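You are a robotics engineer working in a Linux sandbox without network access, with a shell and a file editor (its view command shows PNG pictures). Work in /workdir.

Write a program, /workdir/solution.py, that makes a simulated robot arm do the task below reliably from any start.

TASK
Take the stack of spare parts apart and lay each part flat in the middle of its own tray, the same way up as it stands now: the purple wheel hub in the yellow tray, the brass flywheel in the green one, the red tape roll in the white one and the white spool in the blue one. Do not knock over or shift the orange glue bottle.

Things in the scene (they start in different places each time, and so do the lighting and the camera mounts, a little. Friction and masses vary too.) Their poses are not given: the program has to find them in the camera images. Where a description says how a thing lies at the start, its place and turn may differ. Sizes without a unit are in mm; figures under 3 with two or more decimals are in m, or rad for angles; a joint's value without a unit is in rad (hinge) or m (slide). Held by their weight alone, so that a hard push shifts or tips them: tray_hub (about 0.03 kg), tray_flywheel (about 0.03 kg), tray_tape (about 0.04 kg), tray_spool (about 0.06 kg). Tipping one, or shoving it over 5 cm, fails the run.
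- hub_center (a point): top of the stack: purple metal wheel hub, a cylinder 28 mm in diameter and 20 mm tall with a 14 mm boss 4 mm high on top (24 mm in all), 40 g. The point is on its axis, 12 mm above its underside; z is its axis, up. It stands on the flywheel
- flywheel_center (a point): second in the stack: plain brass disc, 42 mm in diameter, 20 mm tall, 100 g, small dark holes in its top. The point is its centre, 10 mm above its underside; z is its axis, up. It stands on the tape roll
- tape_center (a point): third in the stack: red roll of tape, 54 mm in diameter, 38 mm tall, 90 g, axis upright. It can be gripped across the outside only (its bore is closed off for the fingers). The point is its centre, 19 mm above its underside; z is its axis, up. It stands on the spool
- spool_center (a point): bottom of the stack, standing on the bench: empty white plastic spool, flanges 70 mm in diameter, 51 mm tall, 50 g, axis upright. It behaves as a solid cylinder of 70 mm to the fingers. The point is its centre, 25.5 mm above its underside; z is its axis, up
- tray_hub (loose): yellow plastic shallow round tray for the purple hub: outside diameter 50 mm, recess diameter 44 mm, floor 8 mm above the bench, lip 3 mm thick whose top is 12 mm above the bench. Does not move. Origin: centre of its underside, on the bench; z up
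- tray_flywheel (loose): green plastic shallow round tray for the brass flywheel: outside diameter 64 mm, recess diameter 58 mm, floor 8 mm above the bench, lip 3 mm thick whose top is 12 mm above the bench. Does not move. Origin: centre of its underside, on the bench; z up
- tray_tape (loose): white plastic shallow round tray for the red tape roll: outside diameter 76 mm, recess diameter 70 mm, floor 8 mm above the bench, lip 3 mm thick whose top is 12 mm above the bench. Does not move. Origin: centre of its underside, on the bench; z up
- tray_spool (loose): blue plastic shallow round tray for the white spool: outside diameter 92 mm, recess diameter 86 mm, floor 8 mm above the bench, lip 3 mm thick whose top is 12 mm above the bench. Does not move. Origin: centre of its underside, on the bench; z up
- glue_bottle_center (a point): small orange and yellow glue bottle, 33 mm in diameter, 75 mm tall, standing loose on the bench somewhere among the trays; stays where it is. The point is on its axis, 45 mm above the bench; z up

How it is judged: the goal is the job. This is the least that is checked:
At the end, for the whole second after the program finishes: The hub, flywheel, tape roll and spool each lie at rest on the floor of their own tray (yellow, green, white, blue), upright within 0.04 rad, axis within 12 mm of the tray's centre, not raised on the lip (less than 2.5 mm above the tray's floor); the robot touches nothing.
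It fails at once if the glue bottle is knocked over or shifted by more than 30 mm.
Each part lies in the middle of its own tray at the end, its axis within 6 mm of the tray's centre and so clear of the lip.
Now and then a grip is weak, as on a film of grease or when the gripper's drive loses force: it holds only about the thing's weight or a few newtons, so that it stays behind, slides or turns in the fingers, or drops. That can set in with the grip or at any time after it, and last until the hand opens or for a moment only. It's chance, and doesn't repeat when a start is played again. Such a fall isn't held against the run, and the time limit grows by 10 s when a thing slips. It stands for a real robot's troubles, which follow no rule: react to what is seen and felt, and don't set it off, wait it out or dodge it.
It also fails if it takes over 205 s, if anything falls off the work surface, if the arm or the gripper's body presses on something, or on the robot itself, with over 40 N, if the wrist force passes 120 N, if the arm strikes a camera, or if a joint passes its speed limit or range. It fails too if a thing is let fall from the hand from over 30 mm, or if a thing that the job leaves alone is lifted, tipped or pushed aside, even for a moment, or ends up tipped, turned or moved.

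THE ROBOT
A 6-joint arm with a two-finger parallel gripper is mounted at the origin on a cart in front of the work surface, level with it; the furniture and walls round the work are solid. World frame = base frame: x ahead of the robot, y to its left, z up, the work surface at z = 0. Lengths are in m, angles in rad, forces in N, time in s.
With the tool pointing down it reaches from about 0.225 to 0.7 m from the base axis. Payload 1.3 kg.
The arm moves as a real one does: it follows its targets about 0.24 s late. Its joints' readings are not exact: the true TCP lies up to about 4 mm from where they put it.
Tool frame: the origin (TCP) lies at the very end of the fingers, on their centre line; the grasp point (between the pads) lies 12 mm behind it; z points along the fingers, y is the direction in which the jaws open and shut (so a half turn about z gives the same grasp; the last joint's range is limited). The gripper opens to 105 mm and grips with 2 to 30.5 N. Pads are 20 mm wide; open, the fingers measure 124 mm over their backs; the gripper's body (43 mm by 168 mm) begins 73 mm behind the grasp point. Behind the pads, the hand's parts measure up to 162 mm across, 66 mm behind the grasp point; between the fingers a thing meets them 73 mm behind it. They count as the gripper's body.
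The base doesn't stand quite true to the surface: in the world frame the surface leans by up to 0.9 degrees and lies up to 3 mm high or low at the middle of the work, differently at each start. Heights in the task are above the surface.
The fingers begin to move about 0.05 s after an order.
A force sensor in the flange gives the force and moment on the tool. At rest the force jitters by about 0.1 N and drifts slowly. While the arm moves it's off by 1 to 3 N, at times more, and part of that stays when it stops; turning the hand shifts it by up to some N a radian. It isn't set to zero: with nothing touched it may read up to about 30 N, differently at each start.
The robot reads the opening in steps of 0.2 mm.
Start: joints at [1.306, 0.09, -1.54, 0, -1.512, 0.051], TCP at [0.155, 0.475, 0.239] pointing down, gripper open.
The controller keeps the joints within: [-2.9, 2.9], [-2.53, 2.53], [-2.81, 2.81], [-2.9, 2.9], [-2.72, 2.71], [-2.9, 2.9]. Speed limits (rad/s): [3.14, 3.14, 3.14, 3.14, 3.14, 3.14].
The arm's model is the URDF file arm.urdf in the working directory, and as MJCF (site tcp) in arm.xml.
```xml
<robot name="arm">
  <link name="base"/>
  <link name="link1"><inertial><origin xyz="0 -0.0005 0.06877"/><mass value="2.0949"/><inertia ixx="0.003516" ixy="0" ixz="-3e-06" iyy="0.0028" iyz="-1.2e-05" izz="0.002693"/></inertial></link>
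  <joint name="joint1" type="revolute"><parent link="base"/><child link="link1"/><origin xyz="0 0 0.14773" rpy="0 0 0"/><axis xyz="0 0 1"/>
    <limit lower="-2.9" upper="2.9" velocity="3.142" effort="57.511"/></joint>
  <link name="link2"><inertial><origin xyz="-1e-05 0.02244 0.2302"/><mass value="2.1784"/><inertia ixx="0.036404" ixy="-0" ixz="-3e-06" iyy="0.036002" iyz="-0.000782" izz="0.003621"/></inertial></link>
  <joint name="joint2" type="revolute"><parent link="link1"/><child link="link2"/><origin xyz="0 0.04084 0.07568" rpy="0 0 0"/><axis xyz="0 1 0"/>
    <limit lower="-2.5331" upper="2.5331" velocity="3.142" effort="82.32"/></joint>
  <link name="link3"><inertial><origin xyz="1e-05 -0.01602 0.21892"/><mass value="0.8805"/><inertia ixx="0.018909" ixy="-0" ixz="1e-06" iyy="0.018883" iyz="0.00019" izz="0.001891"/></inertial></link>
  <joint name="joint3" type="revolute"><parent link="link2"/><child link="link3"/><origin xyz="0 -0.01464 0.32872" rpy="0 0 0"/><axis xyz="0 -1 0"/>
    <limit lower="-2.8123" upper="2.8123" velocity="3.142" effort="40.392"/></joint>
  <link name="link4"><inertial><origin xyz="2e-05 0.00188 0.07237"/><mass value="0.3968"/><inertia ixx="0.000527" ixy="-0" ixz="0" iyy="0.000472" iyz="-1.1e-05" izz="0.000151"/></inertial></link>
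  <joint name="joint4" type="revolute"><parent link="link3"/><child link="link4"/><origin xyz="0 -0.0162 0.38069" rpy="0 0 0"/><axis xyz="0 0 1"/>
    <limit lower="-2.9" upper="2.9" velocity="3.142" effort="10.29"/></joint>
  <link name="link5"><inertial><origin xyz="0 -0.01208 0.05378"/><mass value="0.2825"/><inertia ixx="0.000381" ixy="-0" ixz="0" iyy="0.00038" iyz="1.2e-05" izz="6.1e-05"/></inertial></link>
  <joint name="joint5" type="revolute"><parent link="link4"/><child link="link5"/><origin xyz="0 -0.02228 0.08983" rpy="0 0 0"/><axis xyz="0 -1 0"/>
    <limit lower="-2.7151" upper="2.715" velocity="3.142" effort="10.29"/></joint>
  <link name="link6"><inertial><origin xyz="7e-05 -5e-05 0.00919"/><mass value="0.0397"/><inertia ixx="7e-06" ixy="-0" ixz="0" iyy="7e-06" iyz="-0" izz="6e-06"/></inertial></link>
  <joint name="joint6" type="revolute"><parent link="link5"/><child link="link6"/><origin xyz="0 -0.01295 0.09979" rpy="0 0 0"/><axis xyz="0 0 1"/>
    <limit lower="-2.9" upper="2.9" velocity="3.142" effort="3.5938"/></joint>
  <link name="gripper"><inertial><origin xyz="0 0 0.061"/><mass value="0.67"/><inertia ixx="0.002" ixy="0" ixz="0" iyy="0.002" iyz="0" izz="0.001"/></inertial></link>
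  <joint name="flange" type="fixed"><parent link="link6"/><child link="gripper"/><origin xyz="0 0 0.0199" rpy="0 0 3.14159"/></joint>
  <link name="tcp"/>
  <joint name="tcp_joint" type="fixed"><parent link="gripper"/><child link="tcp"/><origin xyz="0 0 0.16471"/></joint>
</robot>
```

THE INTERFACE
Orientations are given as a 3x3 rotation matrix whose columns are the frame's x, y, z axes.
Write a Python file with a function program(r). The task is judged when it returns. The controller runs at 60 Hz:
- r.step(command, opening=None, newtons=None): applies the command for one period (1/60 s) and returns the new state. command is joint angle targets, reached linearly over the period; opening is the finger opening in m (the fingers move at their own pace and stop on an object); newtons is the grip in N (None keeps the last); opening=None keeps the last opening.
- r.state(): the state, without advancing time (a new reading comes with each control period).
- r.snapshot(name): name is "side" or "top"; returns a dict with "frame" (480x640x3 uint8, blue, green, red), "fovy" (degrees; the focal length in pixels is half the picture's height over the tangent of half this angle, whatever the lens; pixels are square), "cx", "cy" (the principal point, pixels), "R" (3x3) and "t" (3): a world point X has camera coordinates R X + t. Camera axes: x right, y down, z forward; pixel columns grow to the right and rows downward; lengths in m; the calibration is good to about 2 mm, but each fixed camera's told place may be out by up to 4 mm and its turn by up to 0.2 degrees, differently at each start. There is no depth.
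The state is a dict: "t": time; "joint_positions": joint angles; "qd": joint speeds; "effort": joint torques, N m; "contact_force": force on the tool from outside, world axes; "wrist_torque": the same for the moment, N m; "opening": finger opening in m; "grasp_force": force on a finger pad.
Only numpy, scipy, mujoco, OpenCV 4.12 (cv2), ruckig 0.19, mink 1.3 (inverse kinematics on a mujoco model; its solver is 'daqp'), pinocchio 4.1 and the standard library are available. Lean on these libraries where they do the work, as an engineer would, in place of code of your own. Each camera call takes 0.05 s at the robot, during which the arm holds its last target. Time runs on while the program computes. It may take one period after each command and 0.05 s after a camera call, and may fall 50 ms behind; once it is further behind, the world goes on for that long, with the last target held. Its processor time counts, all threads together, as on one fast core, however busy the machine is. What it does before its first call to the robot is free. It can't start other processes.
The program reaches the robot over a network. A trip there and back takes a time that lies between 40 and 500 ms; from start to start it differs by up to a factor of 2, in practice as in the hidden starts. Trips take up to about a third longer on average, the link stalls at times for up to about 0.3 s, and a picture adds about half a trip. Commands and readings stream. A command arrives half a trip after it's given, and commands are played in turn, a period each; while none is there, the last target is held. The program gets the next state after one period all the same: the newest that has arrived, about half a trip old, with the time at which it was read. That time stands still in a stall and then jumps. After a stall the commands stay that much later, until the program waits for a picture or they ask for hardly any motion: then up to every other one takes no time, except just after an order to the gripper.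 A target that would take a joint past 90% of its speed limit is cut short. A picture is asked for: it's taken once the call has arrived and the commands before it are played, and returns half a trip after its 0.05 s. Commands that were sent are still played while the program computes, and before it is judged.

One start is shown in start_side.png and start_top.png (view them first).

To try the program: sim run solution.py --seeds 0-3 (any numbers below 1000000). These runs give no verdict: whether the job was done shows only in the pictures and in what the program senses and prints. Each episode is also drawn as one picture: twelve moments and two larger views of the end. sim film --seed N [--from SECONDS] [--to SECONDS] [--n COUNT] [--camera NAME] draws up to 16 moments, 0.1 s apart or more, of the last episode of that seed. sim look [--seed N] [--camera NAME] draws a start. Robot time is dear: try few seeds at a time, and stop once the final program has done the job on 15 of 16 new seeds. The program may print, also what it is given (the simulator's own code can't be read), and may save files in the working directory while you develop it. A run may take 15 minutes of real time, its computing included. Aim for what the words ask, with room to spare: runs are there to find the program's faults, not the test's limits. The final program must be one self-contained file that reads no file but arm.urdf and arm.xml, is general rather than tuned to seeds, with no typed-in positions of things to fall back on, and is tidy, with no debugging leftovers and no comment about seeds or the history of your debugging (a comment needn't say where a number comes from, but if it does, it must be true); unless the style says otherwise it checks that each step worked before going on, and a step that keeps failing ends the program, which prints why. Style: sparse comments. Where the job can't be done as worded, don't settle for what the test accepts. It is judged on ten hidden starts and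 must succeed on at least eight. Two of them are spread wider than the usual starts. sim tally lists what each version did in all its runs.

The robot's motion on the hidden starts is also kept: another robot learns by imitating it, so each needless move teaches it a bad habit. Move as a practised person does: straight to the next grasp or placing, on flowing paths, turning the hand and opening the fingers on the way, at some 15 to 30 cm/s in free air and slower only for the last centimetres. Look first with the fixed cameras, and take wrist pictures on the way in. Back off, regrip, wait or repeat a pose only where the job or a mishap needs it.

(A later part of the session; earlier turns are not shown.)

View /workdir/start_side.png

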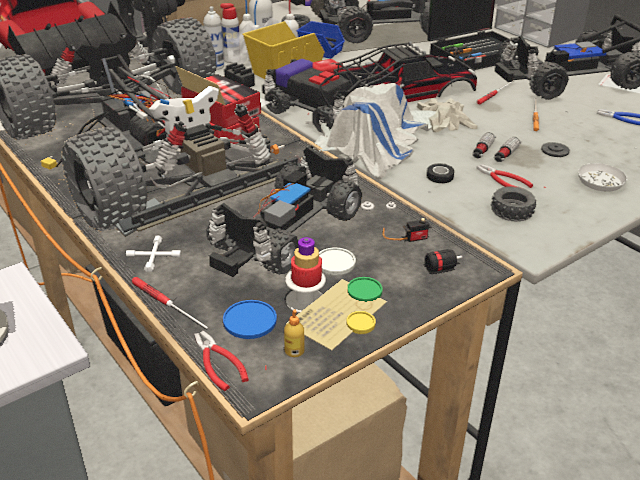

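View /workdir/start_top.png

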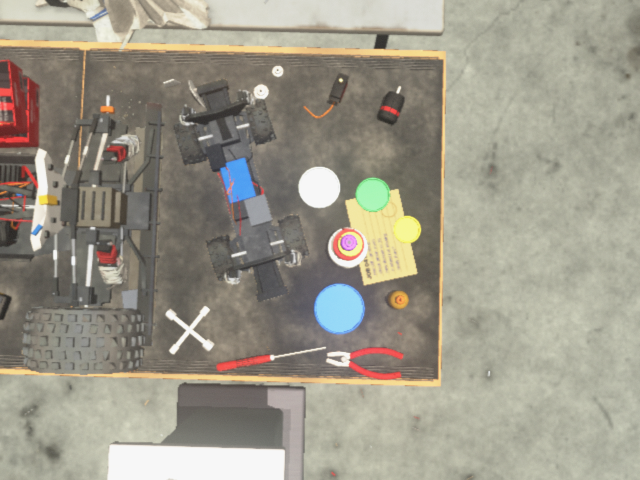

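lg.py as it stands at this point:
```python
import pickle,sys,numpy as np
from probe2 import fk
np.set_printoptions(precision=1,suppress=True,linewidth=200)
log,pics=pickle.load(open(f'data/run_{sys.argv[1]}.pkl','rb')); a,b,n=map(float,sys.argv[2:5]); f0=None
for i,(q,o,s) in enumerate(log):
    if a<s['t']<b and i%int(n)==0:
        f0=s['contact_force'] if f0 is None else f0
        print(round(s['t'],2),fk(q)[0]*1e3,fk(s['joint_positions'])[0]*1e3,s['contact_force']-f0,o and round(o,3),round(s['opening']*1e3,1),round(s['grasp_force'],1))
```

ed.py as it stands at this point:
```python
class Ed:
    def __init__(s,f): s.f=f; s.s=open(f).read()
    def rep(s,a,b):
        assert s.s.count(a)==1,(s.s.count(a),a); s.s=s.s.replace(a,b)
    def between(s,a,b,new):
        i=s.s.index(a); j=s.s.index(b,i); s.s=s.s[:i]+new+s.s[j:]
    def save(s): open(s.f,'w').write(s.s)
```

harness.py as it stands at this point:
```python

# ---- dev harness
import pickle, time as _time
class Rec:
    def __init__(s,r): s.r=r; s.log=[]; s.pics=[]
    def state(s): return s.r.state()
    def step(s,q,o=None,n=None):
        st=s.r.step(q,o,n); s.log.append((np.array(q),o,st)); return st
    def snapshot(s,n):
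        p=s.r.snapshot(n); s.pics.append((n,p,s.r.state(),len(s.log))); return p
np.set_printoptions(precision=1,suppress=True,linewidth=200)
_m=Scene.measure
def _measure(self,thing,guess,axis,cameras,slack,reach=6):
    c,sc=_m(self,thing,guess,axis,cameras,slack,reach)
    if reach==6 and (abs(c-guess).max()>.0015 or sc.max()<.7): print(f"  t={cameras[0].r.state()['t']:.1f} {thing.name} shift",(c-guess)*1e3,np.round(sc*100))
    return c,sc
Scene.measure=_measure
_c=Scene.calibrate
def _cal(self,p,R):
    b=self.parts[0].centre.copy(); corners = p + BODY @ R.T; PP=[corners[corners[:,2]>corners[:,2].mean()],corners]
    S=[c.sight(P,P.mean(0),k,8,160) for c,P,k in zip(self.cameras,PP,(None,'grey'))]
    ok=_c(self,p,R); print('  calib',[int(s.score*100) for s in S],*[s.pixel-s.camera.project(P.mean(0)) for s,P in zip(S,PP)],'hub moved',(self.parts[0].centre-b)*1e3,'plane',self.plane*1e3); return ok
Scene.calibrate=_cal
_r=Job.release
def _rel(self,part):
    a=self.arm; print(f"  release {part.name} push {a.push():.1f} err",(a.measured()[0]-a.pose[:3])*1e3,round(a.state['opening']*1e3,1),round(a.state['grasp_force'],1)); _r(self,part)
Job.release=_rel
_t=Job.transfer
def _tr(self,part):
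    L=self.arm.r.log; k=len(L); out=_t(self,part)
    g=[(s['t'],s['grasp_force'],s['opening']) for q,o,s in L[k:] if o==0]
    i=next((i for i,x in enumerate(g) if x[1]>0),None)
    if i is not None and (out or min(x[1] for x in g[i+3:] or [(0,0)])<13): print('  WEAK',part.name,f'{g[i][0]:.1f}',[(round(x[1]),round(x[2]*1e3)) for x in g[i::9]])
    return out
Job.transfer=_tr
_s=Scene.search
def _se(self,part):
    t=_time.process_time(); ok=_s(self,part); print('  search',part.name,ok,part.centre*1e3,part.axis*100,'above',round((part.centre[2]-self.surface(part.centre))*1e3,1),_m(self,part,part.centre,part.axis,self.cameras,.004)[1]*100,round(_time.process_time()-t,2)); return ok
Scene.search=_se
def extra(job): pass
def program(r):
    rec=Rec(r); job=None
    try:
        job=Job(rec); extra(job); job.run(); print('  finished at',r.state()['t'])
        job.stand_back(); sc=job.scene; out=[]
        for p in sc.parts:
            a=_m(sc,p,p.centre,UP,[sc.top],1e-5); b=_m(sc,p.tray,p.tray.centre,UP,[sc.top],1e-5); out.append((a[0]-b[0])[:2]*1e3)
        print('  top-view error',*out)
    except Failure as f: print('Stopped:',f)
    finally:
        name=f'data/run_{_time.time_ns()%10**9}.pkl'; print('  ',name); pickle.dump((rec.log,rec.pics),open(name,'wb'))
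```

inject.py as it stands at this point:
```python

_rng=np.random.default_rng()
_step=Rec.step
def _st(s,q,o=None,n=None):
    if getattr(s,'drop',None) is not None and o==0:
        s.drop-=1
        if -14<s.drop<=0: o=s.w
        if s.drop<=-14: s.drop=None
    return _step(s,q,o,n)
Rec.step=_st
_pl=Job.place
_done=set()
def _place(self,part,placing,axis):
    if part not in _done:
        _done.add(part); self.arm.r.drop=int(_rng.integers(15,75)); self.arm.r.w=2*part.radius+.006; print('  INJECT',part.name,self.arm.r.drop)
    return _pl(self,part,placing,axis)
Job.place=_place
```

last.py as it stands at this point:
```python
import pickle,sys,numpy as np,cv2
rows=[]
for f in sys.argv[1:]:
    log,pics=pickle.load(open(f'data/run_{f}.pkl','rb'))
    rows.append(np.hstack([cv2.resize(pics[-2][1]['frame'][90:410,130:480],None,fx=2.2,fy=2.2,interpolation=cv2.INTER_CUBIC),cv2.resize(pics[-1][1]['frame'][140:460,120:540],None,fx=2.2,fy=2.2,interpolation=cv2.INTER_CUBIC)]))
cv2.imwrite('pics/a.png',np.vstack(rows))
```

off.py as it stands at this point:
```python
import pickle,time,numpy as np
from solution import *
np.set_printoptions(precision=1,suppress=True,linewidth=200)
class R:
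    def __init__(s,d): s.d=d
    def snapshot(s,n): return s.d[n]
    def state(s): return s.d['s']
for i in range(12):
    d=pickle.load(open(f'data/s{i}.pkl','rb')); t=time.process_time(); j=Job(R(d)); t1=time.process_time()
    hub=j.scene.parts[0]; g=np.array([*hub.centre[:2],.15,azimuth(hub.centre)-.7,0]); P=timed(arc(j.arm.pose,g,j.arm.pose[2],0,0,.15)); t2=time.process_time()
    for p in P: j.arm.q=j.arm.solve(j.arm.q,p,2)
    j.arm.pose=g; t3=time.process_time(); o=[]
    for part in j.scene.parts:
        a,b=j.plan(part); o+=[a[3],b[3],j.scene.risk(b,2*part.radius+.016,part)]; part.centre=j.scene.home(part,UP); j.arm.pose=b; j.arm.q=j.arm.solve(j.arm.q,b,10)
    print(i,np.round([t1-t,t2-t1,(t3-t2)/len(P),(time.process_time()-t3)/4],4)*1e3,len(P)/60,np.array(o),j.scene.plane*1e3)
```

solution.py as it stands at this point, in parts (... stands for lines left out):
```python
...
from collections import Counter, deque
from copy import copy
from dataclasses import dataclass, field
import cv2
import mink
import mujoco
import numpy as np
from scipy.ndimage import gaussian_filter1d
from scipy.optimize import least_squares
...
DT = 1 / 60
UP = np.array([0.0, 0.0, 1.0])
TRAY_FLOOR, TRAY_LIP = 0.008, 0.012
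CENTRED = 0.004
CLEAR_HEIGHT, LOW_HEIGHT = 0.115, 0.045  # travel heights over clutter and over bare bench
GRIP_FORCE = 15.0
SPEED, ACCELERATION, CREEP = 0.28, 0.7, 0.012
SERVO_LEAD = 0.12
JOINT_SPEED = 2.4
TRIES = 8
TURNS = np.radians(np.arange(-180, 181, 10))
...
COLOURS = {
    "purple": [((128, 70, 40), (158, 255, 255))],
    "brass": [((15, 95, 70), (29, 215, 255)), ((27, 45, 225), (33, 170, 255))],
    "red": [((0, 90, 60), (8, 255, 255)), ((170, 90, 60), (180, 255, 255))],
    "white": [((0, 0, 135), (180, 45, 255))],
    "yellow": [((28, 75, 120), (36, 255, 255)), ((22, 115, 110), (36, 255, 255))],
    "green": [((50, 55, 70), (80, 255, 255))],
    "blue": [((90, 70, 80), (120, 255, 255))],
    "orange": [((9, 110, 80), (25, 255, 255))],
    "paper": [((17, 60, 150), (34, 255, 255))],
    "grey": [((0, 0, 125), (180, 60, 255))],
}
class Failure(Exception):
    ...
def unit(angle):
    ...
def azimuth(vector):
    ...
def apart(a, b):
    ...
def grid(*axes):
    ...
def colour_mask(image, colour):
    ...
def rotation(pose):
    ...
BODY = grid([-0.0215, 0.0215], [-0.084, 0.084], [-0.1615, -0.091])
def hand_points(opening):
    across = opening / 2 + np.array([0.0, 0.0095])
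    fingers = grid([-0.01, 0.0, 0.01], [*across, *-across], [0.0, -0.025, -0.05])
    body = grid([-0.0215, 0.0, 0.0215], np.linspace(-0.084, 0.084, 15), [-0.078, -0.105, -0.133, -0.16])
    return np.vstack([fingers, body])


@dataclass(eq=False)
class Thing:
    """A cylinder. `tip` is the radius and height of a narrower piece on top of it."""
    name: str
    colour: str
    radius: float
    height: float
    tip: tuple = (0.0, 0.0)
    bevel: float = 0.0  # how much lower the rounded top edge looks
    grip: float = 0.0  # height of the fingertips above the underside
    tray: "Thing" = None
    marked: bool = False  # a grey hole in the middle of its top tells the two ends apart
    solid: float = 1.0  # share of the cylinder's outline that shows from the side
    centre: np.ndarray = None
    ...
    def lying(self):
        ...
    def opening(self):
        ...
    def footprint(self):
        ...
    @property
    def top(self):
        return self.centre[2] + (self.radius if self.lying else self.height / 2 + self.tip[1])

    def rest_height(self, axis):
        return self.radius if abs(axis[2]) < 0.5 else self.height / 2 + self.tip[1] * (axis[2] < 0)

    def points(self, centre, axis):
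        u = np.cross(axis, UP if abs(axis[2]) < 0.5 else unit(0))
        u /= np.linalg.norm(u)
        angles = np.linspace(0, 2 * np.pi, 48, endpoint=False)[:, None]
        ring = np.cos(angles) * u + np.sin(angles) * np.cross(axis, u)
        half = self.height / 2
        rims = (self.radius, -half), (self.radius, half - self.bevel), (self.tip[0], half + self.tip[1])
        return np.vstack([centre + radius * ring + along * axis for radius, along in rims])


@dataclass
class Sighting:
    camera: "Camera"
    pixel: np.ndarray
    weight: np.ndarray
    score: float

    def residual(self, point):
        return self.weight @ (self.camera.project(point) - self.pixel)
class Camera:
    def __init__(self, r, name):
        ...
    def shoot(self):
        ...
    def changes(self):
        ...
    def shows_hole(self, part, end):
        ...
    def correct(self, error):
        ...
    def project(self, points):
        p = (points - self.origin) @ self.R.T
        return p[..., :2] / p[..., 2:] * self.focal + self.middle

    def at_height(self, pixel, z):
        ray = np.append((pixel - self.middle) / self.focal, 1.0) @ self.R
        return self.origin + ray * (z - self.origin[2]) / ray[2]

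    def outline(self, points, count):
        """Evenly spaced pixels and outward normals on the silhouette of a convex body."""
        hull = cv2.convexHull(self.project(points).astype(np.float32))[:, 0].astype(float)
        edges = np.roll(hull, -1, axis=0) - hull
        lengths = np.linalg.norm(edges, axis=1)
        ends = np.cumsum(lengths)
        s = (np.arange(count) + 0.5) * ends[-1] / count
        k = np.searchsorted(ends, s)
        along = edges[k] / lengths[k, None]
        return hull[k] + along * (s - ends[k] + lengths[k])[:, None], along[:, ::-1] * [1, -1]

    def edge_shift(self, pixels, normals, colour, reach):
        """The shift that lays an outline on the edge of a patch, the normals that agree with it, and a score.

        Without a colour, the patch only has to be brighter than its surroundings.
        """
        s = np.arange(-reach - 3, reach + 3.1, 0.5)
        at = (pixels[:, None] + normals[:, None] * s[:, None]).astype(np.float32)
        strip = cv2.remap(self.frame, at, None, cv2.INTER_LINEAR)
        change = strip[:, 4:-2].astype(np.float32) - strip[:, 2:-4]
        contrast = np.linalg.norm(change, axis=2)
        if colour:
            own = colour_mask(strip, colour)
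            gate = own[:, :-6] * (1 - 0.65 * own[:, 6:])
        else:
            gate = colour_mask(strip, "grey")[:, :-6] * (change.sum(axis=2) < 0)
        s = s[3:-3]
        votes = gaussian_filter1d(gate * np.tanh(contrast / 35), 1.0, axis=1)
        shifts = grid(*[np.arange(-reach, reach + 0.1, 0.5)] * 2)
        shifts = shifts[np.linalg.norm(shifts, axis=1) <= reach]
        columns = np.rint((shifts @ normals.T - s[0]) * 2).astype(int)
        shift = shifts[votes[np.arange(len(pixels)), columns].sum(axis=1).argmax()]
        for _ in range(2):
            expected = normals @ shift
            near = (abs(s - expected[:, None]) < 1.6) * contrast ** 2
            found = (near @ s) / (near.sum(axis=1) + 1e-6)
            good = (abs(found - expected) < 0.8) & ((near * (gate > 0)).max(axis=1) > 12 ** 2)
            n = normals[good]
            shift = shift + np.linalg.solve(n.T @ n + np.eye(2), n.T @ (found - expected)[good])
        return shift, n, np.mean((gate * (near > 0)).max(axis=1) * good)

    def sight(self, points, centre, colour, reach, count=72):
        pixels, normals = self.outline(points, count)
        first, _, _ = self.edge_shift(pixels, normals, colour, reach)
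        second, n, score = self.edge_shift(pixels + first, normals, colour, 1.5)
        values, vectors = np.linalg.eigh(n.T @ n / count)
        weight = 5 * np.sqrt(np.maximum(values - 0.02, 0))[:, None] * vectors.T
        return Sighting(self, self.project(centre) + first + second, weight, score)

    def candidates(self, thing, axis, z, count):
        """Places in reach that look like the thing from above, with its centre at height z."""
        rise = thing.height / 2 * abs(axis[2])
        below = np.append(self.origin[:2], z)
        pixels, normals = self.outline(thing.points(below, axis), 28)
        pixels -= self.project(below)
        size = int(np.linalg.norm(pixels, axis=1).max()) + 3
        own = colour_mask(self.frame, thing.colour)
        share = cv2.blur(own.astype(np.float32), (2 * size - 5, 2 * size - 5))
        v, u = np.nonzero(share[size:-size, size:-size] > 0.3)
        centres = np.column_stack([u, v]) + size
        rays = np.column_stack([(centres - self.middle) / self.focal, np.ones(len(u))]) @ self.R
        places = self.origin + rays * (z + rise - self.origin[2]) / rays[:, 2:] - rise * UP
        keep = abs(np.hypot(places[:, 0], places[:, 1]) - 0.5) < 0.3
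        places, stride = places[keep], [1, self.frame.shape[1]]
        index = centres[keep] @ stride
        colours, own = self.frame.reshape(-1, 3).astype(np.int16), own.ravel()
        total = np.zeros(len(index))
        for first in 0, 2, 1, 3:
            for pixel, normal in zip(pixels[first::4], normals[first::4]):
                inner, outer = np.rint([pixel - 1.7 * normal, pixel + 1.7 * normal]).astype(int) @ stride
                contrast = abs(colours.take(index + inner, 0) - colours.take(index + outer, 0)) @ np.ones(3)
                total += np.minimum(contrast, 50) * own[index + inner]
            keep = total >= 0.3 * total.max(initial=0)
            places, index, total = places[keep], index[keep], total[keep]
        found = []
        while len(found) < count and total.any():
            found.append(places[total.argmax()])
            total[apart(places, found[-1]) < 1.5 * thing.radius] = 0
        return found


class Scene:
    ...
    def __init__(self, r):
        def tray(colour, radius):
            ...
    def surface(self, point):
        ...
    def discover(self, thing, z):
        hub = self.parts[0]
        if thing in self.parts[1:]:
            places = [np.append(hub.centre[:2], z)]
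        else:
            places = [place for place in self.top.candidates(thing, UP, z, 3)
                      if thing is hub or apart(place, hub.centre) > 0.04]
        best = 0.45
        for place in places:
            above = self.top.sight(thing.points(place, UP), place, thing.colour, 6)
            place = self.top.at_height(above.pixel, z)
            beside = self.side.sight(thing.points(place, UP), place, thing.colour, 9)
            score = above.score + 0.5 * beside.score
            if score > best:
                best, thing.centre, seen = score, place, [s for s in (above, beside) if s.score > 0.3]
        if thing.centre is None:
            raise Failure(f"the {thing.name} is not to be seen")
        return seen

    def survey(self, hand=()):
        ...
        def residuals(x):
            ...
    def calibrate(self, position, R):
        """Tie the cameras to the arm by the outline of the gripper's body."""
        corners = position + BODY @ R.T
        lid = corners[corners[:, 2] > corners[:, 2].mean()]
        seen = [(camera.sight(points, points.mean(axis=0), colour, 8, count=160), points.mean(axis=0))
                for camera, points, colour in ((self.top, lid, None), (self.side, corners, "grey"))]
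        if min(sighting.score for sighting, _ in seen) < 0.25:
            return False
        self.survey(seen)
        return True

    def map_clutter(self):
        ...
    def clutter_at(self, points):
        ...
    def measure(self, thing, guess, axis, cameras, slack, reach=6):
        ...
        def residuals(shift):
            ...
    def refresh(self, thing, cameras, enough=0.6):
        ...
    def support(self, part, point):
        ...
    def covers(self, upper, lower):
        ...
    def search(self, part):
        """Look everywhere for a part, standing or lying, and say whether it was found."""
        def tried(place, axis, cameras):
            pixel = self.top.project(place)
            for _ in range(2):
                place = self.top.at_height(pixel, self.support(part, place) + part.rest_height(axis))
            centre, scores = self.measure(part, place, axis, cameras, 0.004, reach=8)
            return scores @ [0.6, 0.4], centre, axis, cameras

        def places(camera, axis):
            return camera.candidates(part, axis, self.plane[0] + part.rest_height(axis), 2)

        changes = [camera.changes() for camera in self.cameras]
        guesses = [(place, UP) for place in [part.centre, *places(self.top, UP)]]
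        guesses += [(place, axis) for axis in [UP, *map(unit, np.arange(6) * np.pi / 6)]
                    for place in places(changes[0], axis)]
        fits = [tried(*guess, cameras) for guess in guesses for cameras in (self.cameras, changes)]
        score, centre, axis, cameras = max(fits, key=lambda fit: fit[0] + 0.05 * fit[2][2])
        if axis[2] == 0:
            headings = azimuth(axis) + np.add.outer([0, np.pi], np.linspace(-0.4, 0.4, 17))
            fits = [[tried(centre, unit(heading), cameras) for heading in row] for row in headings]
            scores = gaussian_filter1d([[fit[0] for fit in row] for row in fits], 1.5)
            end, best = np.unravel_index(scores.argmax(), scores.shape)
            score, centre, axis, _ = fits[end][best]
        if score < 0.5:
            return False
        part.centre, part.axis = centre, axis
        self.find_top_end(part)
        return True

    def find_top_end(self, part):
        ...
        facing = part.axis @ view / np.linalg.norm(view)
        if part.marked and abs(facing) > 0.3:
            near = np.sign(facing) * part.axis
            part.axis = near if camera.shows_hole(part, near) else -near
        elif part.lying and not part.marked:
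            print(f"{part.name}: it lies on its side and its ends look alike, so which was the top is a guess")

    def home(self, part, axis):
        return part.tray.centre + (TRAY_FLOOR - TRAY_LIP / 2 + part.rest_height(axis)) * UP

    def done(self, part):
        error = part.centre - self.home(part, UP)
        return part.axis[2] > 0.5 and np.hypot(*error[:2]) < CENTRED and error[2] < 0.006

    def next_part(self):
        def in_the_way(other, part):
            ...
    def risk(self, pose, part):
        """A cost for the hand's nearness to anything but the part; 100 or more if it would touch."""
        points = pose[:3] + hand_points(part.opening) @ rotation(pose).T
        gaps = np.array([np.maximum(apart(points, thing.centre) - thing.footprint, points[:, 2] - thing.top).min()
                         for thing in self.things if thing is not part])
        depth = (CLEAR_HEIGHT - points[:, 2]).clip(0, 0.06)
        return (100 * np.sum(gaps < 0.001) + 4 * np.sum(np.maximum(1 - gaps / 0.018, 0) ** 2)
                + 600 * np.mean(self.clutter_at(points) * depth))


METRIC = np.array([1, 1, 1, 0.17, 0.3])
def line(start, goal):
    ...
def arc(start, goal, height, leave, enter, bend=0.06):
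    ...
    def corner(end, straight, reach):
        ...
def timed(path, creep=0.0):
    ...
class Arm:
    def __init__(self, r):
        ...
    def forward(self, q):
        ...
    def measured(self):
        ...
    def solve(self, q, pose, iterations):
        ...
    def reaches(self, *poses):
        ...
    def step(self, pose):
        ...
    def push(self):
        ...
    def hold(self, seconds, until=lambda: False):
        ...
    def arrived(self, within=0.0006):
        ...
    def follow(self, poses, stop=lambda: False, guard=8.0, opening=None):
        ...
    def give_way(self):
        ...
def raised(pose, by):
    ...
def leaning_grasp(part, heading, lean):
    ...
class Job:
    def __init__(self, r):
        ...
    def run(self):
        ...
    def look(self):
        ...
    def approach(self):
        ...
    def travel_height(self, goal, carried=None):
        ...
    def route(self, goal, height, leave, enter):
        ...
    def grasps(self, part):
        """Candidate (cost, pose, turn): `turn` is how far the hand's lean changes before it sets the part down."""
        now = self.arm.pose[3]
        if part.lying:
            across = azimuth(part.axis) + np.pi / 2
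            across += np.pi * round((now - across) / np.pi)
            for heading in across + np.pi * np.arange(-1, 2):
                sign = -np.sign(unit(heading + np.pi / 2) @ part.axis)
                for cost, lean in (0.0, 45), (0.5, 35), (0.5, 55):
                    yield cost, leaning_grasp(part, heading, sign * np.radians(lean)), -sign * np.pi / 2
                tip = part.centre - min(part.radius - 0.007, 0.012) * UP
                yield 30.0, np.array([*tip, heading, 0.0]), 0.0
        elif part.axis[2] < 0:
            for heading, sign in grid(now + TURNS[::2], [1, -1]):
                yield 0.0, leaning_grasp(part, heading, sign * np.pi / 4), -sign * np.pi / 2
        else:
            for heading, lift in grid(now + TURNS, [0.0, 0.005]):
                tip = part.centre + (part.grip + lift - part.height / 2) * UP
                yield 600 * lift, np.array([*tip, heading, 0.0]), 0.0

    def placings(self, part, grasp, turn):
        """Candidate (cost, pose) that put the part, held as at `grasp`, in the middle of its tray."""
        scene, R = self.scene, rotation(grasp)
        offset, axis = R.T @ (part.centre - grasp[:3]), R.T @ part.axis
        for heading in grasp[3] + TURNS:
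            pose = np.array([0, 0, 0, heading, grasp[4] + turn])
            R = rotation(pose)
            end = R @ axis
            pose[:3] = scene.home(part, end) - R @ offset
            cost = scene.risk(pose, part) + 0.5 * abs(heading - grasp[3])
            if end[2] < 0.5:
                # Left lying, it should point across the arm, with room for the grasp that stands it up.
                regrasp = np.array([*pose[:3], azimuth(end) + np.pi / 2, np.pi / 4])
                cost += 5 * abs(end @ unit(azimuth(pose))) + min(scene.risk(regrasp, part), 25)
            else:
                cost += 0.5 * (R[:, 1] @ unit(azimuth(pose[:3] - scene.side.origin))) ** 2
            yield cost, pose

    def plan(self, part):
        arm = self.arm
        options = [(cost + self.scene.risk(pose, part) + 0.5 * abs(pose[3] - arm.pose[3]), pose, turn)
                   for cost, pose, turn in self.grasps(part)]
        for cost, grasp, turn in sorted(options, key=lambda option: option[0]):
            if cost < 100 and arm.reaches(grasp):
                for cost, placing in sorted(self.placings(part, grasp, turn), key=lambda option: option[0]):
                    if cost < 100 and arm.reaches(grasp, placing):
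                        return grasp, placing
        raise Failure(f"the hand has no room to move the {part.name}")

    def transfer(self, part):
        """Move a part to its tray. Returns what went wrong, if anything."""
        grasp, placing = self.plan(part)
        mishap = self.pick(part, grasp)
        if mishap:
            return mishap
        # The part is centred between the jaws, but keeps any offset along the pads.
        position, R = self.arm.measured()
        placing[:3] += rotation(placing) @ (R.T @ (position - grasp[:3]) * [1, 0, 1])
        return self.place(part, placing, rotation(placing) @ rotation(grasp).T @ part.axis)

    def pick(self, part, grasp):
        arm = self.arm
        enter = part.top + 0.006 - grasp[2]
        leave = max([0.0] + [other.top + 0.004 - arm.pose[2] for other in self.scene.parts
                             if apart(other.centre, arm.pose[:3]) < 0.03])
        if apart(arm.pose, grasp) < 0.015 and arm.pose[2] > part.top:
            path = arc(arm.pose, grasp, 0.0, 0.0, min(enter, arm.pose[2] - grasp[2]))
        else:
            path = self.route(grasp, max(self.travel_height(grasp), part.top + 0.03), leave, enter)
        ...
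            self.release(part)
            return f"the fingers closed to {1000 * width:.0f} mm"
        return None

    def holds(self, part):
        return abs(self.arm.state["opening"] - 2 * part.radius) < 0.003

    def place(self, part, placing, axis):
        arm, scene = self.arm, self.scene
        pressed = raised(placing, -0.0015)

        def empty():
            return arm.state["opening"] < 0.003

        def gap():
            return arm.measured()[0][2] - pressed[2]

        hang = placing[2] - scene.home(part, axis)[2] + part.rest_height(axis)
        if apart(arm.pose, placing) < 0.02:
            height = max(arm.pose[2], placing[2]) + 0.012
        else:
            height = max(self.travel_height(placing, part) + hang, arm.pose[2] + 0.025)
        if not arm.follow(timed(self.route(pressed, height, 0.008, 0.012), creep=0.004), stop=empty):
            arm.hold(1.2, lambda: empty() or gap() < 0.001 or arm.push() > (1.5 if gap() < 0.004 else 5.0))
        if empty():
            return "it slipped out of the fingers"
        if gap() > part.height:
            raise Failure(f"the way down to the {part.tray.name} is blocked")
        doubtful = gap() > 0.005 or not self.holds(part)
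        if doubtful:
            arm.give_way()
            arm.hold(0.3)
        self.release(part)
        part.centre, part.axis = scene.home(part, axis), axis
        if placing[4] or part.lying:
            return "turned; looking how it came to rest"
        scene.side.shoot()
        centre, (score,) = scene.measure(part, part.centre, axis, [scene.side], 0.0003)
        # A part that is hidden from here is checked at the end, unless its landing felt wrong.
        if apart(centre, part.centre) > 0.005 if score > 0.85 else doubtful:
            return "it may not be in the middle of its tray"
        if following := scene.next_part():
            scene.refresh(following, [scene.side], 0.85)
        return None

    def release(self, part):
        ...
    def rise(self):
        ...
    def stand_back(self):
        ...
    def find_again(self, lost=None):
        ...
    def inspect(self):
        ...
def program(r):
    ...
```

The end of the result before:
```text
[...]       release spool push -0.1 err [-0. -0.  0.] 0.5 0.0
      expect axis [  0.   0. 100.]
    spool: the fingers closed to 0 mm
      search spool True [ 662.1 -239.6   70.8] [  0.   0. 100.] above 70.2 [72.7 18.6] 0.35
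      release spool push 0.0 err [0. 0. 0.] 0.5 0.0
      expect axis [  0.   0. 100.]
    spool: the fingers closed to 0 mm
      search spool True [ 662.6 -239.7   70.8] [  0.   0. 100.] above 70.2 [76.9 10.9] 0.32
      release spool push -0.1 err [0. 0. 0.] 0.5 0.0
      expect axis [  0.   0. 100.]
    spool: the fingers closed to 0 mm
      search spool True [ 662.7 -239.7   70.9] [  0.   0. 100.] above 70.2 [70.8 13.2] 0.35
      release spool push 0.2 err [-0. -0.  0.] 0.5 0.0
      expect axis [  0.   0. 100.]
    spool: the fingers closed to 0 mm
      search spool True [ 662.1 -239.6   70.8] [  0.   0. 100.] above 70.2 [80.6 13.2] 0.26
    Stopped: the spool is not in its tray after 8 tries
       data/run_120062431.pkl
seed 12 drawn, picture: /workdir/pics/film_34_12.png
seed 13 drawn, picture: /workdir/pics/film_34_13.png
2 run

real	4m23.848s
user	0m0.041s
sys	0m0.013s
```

```bash
cd /workdir; python - <<'E'
import pickle,cv2,numpy as np
log,pics=pickle.load(open('data/run_120062431.pkl','rb'))
print([(i,p[0],round(p[2]['t'])) for i,p in enumerate(pics)])
k=[i for i,p in enumerate(pics) if p[0]=='top' and 83<p[2]['t']<88][0]
a=np.hstack([cv2.resize(pics[k][1]['frame'][140:340,230:450],None,fx=4,fy=4,interpolation=cv2.INTER_CUBIC),cv2.resize(pics[k+1][1]['frame'][190:390,190:420],None,fx=4,fy=4,interpolation=cv2.INTER_CUBIC)])
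b=cv2.imread('pics/film_34_12.png')[675:]; b=cv2.resize(b,(a.shape[1],a.shape[1]*b.shape[0]//b.shape[1]))
cv2.imwrite('pics/a.png',np.vstack([a,b]))
E
python lg.py 412165275 11 14 8
```

View /workdir/pics/a.png

```text
[(0, 'top', 0), (1, 'side', 1), (2, 'top', 6), (3, 'side', 7), (4, 'top', 17), (5, 'side', 18), (6, 'top', 30), (7, 'side', 31), (8, 'top', 42), (9, 'side', 43), (10, 'top', 55), (11, 'side', 55), (12, 'top', 68), (13, 'side', 68), (14, 'side', 74), (15, 'top', 86), (16, 'side', 86), (17, 'top', 100), (18, 'side', 100), (19, 'top', 108), (20, 'side', 108), (21, 'top', 115), (22, 'side', 116), (23, 'top', 125), (24, 'side', 125), (25, 'top', 134), (26, 'side', 135), (27, 'top', 144), (28, 'side', 145), (29, 'top', 154), (30, 'side', 154), (31, 'top', 163), (32, 'side', 164)]
11.01 [ 448.2 -178.8   31.2] [ 448.6 -179.9  103.1] [0. 0. 0.] 0.0 27.3 15.0
11.14 [ 448.3 -178.8   25.2] [ 449.8 -179.9   78.6] [ 0.2 -0.4 -0.5] 0.0 27.3 15.0
11.23 [ 448.3 -178.9   22.3] [ 448.8 -179.5   61.4] [-0.5  0.1 -0.7] 0.0 27.3 15.0
11.35 [ 448.3 -178.9   22.5] [ 448.3 -179.2   45.6] [-0.7  0.4 -1.3] 0.0 27.3 15.0
11.54 [ 447.8 -178.7   63.9] [ 449.  -179.2   43.5] [-18.7   8.6  42.6] 0.0 27.0 44.8
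```

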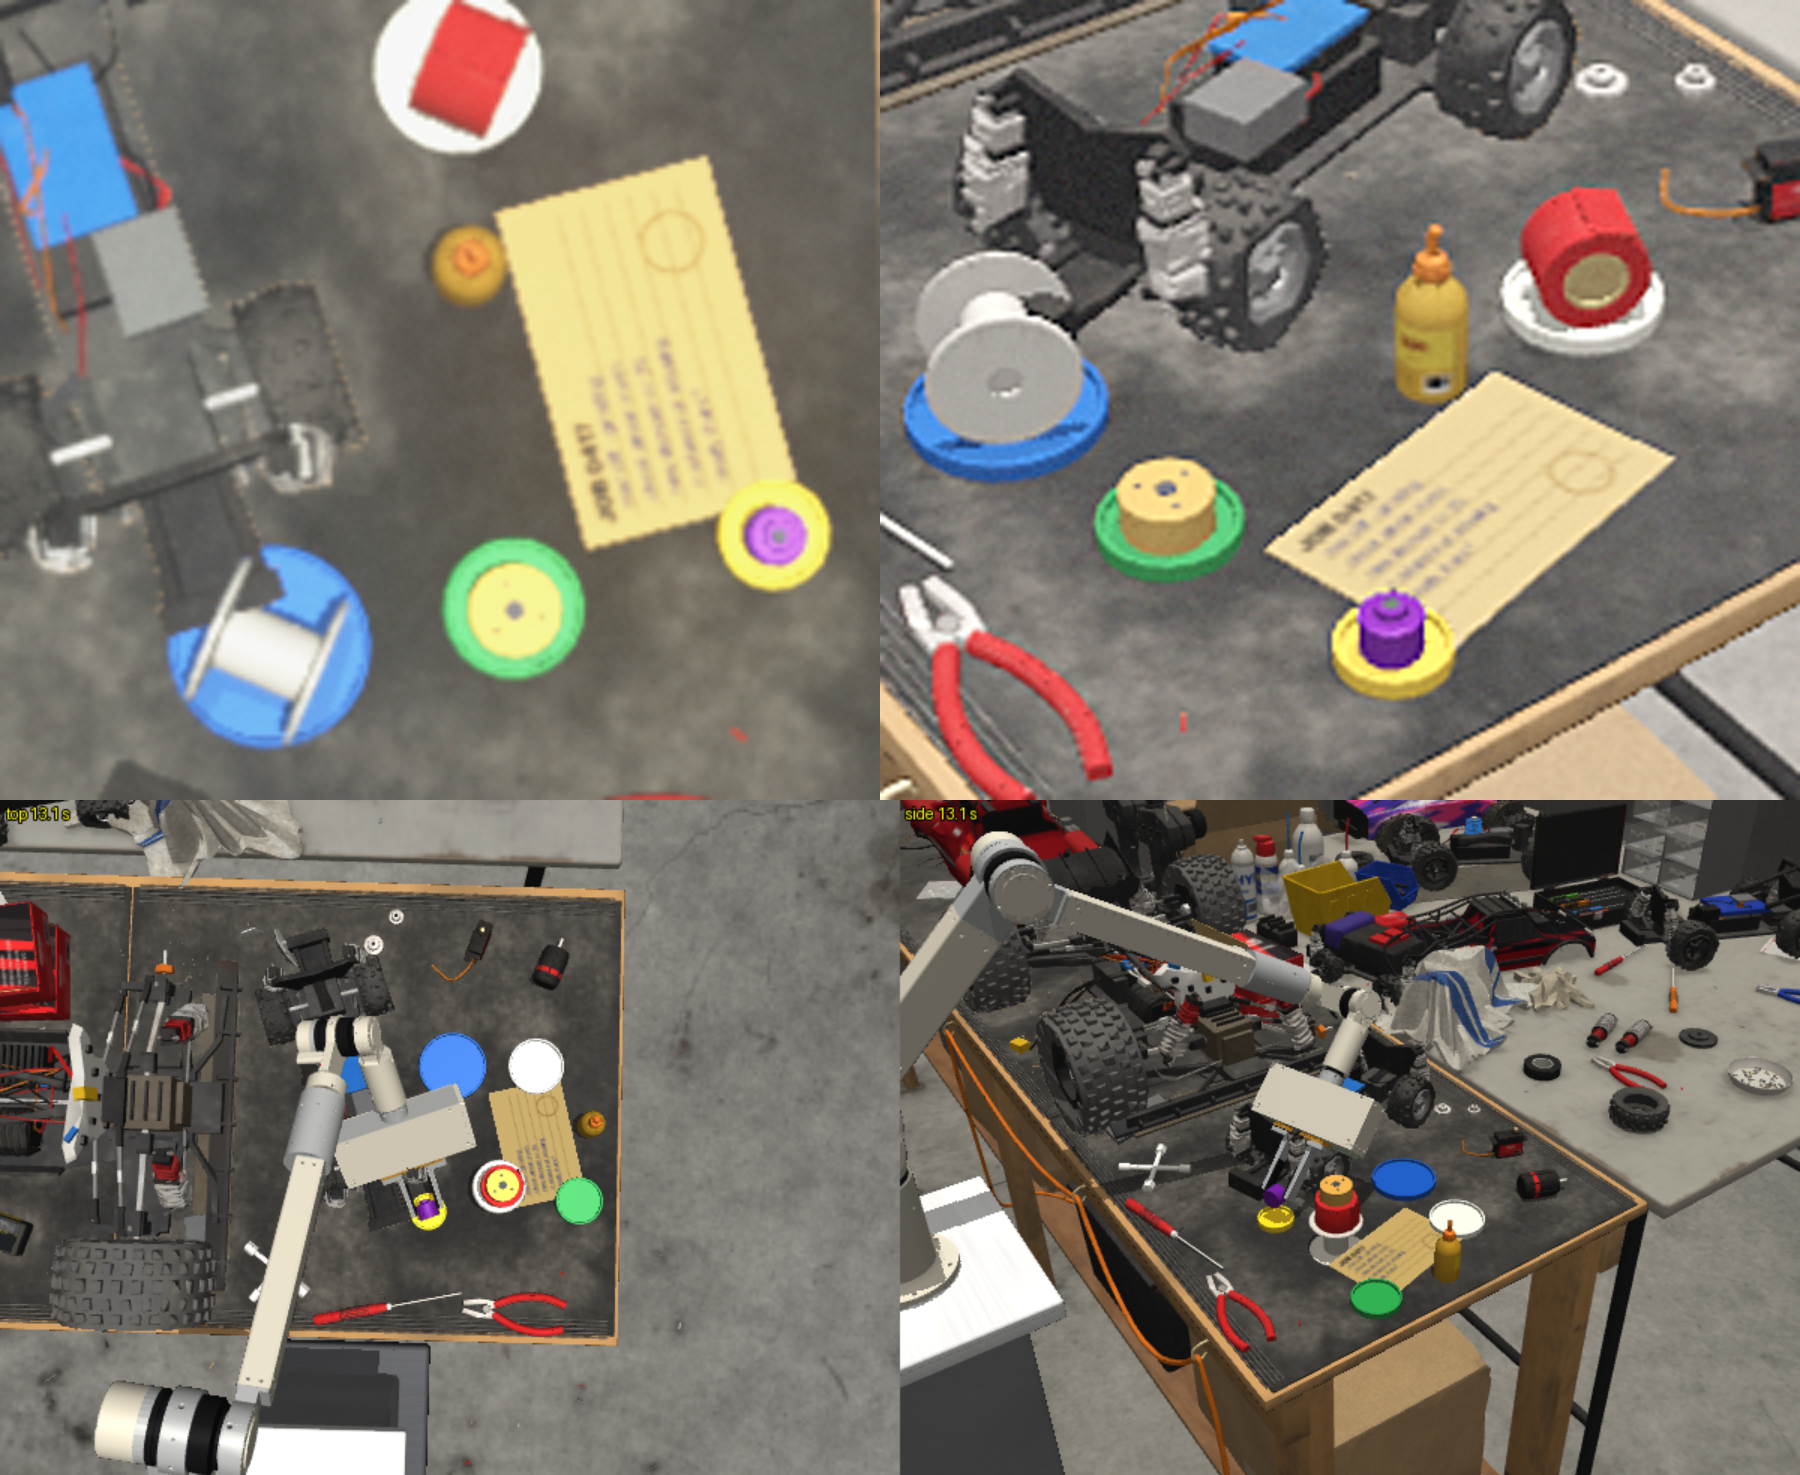

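```bash
cd /workdir; python - <<'E'
from ed import Ed
e=Ed('solution.py')
e.rep("    solid: float = 1.0  # share of the cylinder's outline that shows from the side\n","    core: float = 0.0  # radius of the waist between two flanges\n")
e.rep("solid=0.6","core=0.015")
e.rep("    def points(self, centre, axis):\n",'    def pieces(self, centre, axis):\n        """Its shape as point sets, each of them a convex body."""\n')
e.between("        rims = (self.radius, -half)","\n\n@dataclass\nclass Sighting",'''        if self.core:
            shapes = [[(radius, start), (radius, end)] for radius, start, end in (
                (self.radius, -half, 0.004 - half), (self.core, -half, half), (self.radius, half - 0.004, half))]
        else:
            shapes = [[(self.radius, -half), (self.radius, half - self.bevel), (self.tip[0], half + self.tip[1])]]
        return [np.vstack([centre + radius * ring + along * axis for radius, along in rims]) for rims in shapes]
''')
e.between("    def outline(self, points, count):","    def edge_shift",'''    def hulls(self, pieces):
        return [cv2.convexHull(self.project(points).astype(np.float32))[:, 0] for points in pieces]

    def outline(self, pieces, count):
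        """Pixels and outward normals on the silhouette of some convex bodies."""
        hulls, rows = self.hulls(pieces), []
        for hull in hulls:
            edges = np.roll(hull, -1, axis=0).astype(float) - hull
            lengths = np.linalg.norm(edges, axis=1)
            ends = np.cumsum(lengths)
            s = (np.arange(count) + 0.5) * ends[-1] / count
            k = np.searchsorted(ends, s)
            along = edges[k] / lengths[k, None]
            pixels = hull[k] + along * (s - ends[k] + lengths[k])[:, None]
            bare = [all(other is hull or cv2.pointPolygonTest(other, pixel, False) <= 0 for other in hulls)
                    for pixel in pixels.tolist()]
            rows.append(np.hstack([pixels, along[:, ::-1] * [1, -1]])[bare])
        return np.hsplit(np.vstack(rows), 2)

''')
e.rep("def sight(self, points, centre, colour, reach, count=72):\n        pixels, normals = self.outline(points, count)","def sight(self, pieces, centre, colour, reach, count=72):\n        pixels, normals = self.outline(pieces, count)")
e.rep("eigh(n.T @ n / count)","eigh(n.T @ n / len(pixels))")
e.s=e.s.replace("thing.points(","thing.pieces(")
e.rep("camera.sight(points, points.mean","camera.sight([points], points.mean")
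e.rep('''            pixels, _ = self.top.outline(thing.pieces(thing.centre, UP), 24)
            cv2.fillConvexPoly(known, np.rint(pixels).astype(np.int32), 1)
''','''            for hull in self.top.hulls(thing.pieces(thing.centre, UP)):
                cv2.fillConvexPoly(known, np.rint(hull).astype(np.int32), 1)
''')
e.between("        points = thing.pieces(guess, axis)","        used = [",'''        pieces = thing.pieces(guess, axis)
        seen = [camera.sight(pieces, guess, thing.colour, reach) for camera in cameras]
        scores = np.array([sighting.score for sighting in seen])
''')
e.rep("> 0.3)\n        centres","> 0.2)\n        centres")
e.between("        def places(camera, axis):","        fits = [tried(*guess",'''        changes = [camera.changes() for camera in self.cameras]
        guesses = [(part.centre, UP)] + [
            (place, axis) for axis in [UP, *map(unit, np.arange(12) * np.pi / 12)]
            for place in changes[0].candidates(part, axis, self.plane[0] + part.rest_height(axis), 2)]
''')
e.rep("np.linspace(-0.4, 0.4, 17)","np.linspace(-0.3, 0.3, 13)")
e.rep('''    def home(self, part, axis):
        return part.tray.centre + (TRAY_FLOOR - TRAY_LIP / 2 + part.rest_height(axis)) * UP
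''','''    def cradles(self, part):
        """The empty trays that the part fits in."""
        return [tray for tray in self.trays if tray.radius >= part.tray.radius and all(
            other is part or apart(other.centre, tray.centre) > tray.radius for other in self.parts)]
''')
e.rep("part.centre - self.home(part, UP)","part.centre - part.seat(part.tray, UP)")
e.rep('''    def pieces(self''','''    def seat(self, tray, axis):
        """Where its centre is when it rests in the middle of a tray."""
        return tray.centre + (TRAY_FLOOR - TRAY_LIP / 2 + self.rest_height(axis)) * UP

    def pieces(self''')
e.between("        depth = (CLEAR_HEIGHT","\n\nMETRIC",'''        clutter = np.mean(self.clutter_at(points) * (CLEAR_HEIGHT - points[:, 2]).clip(0, 0.06))
        touching = gaps.min() < 0.001 or (pose[4] != 0 and clutter > 0.003)
        return BLOCKED * touching + 4 * np.sum(np.maximum(1 - gaps / 0.018, 0) ** 2) + 600 * clutter
''')
e.rep('''        """A cost for the hand's nearness to anything but the part; 100 or more if it would touch."""''','''        """A cost for the hand's nearness to anything but the part."""''')
e.rep("TRIES = 8\n","TRIES = 8\nBLOCKED = 100.0\n")
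e.s=e.s.replace("cost < 100","cost < BLOCKED")
e.rep('''            for heading, sign in grid(now + TURNS[::2], [1, -1]):
                yield 0.0, leaning_grasp(part, heading, sign * np.pi / 4), -sign * np.pi / 2
''','''            for heading, lean in grid(now + TURNS[::2], np.radians([45, -45, 30, -30])):
                yield abs(abs(lean) - np.pi / 4), leaning_grasp(part, heading, lean), -np.sign(lean) * np.pi / 2
''')
e.between("    def placings(","    def pick(",'''    def placings(self, part, grasp, turn):
        """Candidate (cost, pose) that put the part in its tray or, while it is being turned, in any that is free."""
        scene, R = self.scene, rotation(grasp)
        offset, axis = R.T @ (part.centre - grasp[:3]), R.T @ part.axis
        for tray in [part.tray] if part.axis[2] > 0.5 else scene.cradles(part):
            for heading in grasp[3] + TURNS:
                pose = np.array([0, 0, 0, heading, grasp[4] + turn])
                R = rotation(pose)
                end = R @ axis
                pose[:3] = part.seat(tray, end) - R @ offset
                cost = scene.risk(pose, part) + 0.5 * abs(heading - grasp[3]) + 3 * (tray is not part.tray)
                if end[2] < 0.5:
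                    # Left lying, it should point across the arm, with room for the grasp that stands it up.
                    regrasp = np.array([*pose[:3], azimuth(end) + np.pi / 2, np.pi / 4])
                    cost += 10 * abs(end @ unit(azimuth(pose))) + min(scene.risk(regrasp, part), 25)
                else:
                    cost += 0.5 * (R[:, 1] @ unit(azimuth(pose[:3] - scene.side.origin))) ** 2
                yield cost, pose

    def plan(self, part):
        arm = self.arm
        options = [(cost + self.scene.risk(pose, part) + 0.5 * abs(pose[3] - arm.pose[3]), pose, turn)
                   for cost, pose, turn in self.grasps(part)]
        for cost, grasp, turn in sorted(options, key=lambda option: option[0]):
            if cost < BLOCKED and arm.reaches(grasp):
                for cost, placing in sorted(self.placings(part, grasp, turn), key=lambda option: option[0]):
                    if cost < BLOCKED and arm.reaches(grasp, placing):
                        return grasp, placing
        raise Failure(f"the hand has no room to move the {part.name}")

    def transfer(self, part):
        """Move a part towards its tray. Returns a reason to look for it again, if there is one."""
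        grasp, placing = self.plan(part)
        mishap = self.pick(part, grasp)
        if mishap:
            return mishap
        turn = rotation(placing) @ rotation(grasp).T
        centre = placing[:3] + turn @ (part.centre - grasp[:3])
        # The jaws centre the part between them, but it keeps any offset along the pads.
        position, R = self.arm.measured()
        placing[:3] += rotation(placing) @ (R.T @ (position - grasp[:3]) * [1, 0, 1])
        return self.place(part, placing, centre, turn @ part.axis)

''')
e.rep("def place(self, part, placing, axis):","def place(self, part, placing, centre, axis):")
e.rep("placing[2] - scene.home(part, axis)[2] +","placing[2] - centre[2] +")
e.rep("part.centre, part.axis = scene.home(part, axis), axis","part.centre, part.axis = centre, axis")
e.rep('''        centre, (score,) = scene.measure(part, part.centre, axis''','''        seen, (score,) = scene.measure(part, centre, axis''')
e.rep("if apart(centre, part.centre) > 0.005 if","if apart(seen, centre) > 0.005 if")
e.rep('f"the way down to the {part.tray.name} is blocked"','f"something is in the way of setting the {part.name} down"')
e.save()
h=Ed('harness.py'); h.rep("c.sight(P,","c.sight([P],"); h.rep("if out or min","if min") if 0 else None; h.rep("(out or min(x[1] for x in g[i+3:] or [(0,0)])<13)","(min(x[1] for x in g[i+8:] or [(0,0)])<13)"); h.rep("g[i::9]","g[i::14]"); h.save()
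h=Ed('inject.py'); h.s=h.s.replace("placing,axis","placing,c,axis"); h.save()
E
sed -i 's/j.scene.home(part,UP)/part.seat(part.tray,UP)/; s/risk(b,2\*part.radius+.016,part)/risk(b,part)/' off.py
cat > off3.py <<'E'
import pickle,sys,time,glob,numpy as np,cv2
from solution import *
np.set_printoptions(precision=1,suppress=True,linewidth=200)
class R:
    def __init__(s,p): s.p=iter(p)
    def snapshot(s,n): return next(s.p)[1]
log,pics=pickle.load(open('data/run_120062431.pkl','rb')); sc=Scene(R(pics))
for p in sc.parts[:2]: p.centre=p.seat(p.tray,UP)
for k,i in((12,2),(15,2),(15,3),(17,3),(19,3),(21,3),(31,3)):
    sc.top.frame=pics[k][1]['frame']; sc.side.frame=pics[k+1][1]['frame']; p=sc.parts[i]
    t=time.process_time(); print(k,p.name,sc.search(p),p.centre*1e3,p.axis*100,time.process_time()-t,sc.measure(p,p.centre,p.axis,[c.changes() for c in sc.cameras],.004)[1]*100,sc.measure(p,p.centre,p.axis,sc.cameras,.004)[1]*100)
for f in '864085851 513598259 313690018 247947719 620867074 574037024 818467383 885771779'.split():
    log,pics=pickle.load(open(f'data/run_{f}.pkl','rb')); sc=Scene(R(pics)); p=sc.parts[3]; o=[np.array([s.score for s in sc.sightings[3]])*100]
    for k,c in((6,p.centre),(7,p.seat(p.tray,UP)),(9,p.seat(p.tray,UP))):
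        sc.side.frame=pics[k][1]['frame']; a,s=sc.measure(p,c,UP,[sc.side],.0003); o+=[(a-c)[:2]*1e3,s*100]
    print(*o)
E
python off3.py; python off.py
```

```text
tape roll: it lies on its side and its ends look alike, so which was the top is a guess
12 tape roll True [ 672.3 -237.6   32. ] [25.9 96.6  0. ] 0.5654350089999998 [68.1 76.4] [100.   87.5]
tape roll: it lies on its side and its ends look alike, so which was the top is a guess
15 tape roll True [ 670.7 -243.4   32. ] [41.1 91.2  0. ] 0.650210387 [62.5 90.3] [100.   95.8]
spool: it lies on its side and its ends look alike, so which was the top is a guess
15 spool True [ 409.3 -147.3   43.3] [41.1 91.2  0. ] 0.9153081210000003 [89.8 78.5] [92.4 87.6]
spool: it lies on its side and its ends look alike, so which was the top is a guess
17 spool True [ 409.3 -147.3   43.3] [41.1 91.2  0. ] 0.5896996239999996 [87.2 78.5] [92.4 86.2]
spool: it lies on its side and its ends look alike, so which was the top is a guess
19 spool True [ 399.4 -140.8   43.5] [-41.1 -91.2   0. ] 0.5681421599999998 [91.7 79.6] [91.1 91.5]
spool: it lies on its side and its ends look alike, so which was the top is a guess
21 spool True [ 403.1 -141.    43.6] [41.1 91.2  0. ] 0.5665502580000004 [88.  75.3] [92.8 88.6]
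spool: it lies on its side and its ends look alike, so which was the top is a guess
31 spool True [ 403.1 -140.9   43.5] [41.1 91.2  0. ] 0.6858326840000002 [91.3 77.4] [92.  89.3]
[57.8 64.8] [1.2 0.4] [72.3] [-2.5 -0.9] [94.2] [-2.5 -0.7] [91.4]
[98.6 77. ] [0.1 0.2] [100.] [-0.6 -0.1] [89.6] [-0.6 -0.4] [100.]
[100.   47.5] [-0.4 -1.5] [68.5] [0.9 0.3] [98.2] [0.8 0.3] [94.6]
[86.5 62.9] [0.2 0.7] [83.1] [0.1 0.3] [71.9] [0.  0.1] [87.2]
[95.9 51.4] [-0.9 -1.8] [20.1] [-1.4 -1. ] [97.1] [-1.4 -1. ] [98.1]
[68.8 66.4] [0.6 0.6] [76.7] [-0.6  0.1] [100.] [-0.5  0.1] [100.]
[80.3 45.2] [-1.4 -1. ] [62.5] [-1.1  1.1] [86.9] [-0.8  1.2] [91.1]
[55.3 40.7] [-1.9  0.1] [62.9] [0.9 0.5] [99.4] [0.9 0.6] [100.]
0 [587.9   1.3   0.3  68.6] 3.6166666666666667 [-1.2 -1.2  2.1 -1.2 -1.2  2.1 -1.2 -1.2  1.5 -1.2 -1.2  0.5] [-0.1 -6.4 -0.3]
1 [238.2   1.3   0.3  69. ] 4.2 [-1.4 -1.   2.2 -1.  -1.   2.1 -1.  -1.   1.5 -1.7 -1.   0.5] [ -0.3 -20.5  -0.3]
2 [578.2   1.4   0.3  46.9] 4.283333333333333 [-1.2 -0.7  2.3 -0.7 -0.7  2.3 -0.7 -0.7  1.5 -0.5 -0.9  0.7] [0.5 3.6 5.9]
3 [636.9   1.6   0.3  73.8] 4.15 [-1.4 -1.1  2.3 -1.1 -0.9  2.1 -0.9 -0.9  1.5 -0.9 -0.9  0.4] [-1.1  9.9  4.6]
4 [612.8   1.7   0.3  74.9] 4.233333333333333 [-1.4 -1.1  2.2 -1.1 -0.9  2.1 -0.9 -0.9  1.5 -0.9 -1.1  0.5] [ 0.8 -7.8 -1.6]
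5 [619.2   1.6   0.3  73.6] 3.6333333333333333 [-1.2 -1.2  2.1 -1.2 -1.   2.2 -1.  -1.   1.5 -1.  -1.   0.5] [-0.2  5.1  8.8]
6 [493.5   0.9   0.3  37.8] 3.966666666666667 [-1.1 -0.8  3.  -0.8 -0.8  2.1 -0.8 -0.8  1.5 -1.  -1.   0.5] [ 1.5 -6.2 13.5]
7 [460.1   0.9   0.3  37.6] 4.133333333333334 [-1.4 -1.4  2.1 -1.4 -1.4  2.2 -1.4 -0.7  1.5 -0.7 -0.7  0.6] [-0.6  4.3  6.4]
8 [442.7   0.9   0.4  37.7] 3.933333333333333 [-1.2 -1.2  2.2 -1.2 -1.2  2.1 -1.2 -1.2  1.5 -0.6 -0.6  0.4] [-1.5 -5.5 -2.1]
9 [441.6   1.1   0.2  39.4] 4.266666666666667 [-1.4 -1.4  3.  -1.4 -1.   2.2 -1.  -1.   1.5 -1.5 -0.9  0.6] [-1.3 -0.3 -5.1]
10 [455.7   1.    0.2  39.5] 4.25 [-1.3 -1.3  2.1 -1.3 -1.3  2.1 -1.3  0.1  2.3 -0.3 -0.3  0.4] [ 0.3 -9.8  3.3]
11 [503.4   2.    0.3  41.3] 4.233333333333333 [-1.3 -1.5  2.3 -1.5 -1.2  2.2 -1.2 -1.   1.5 -1.  -1.   0.4] [ 0.6  7.  -5. ]
```

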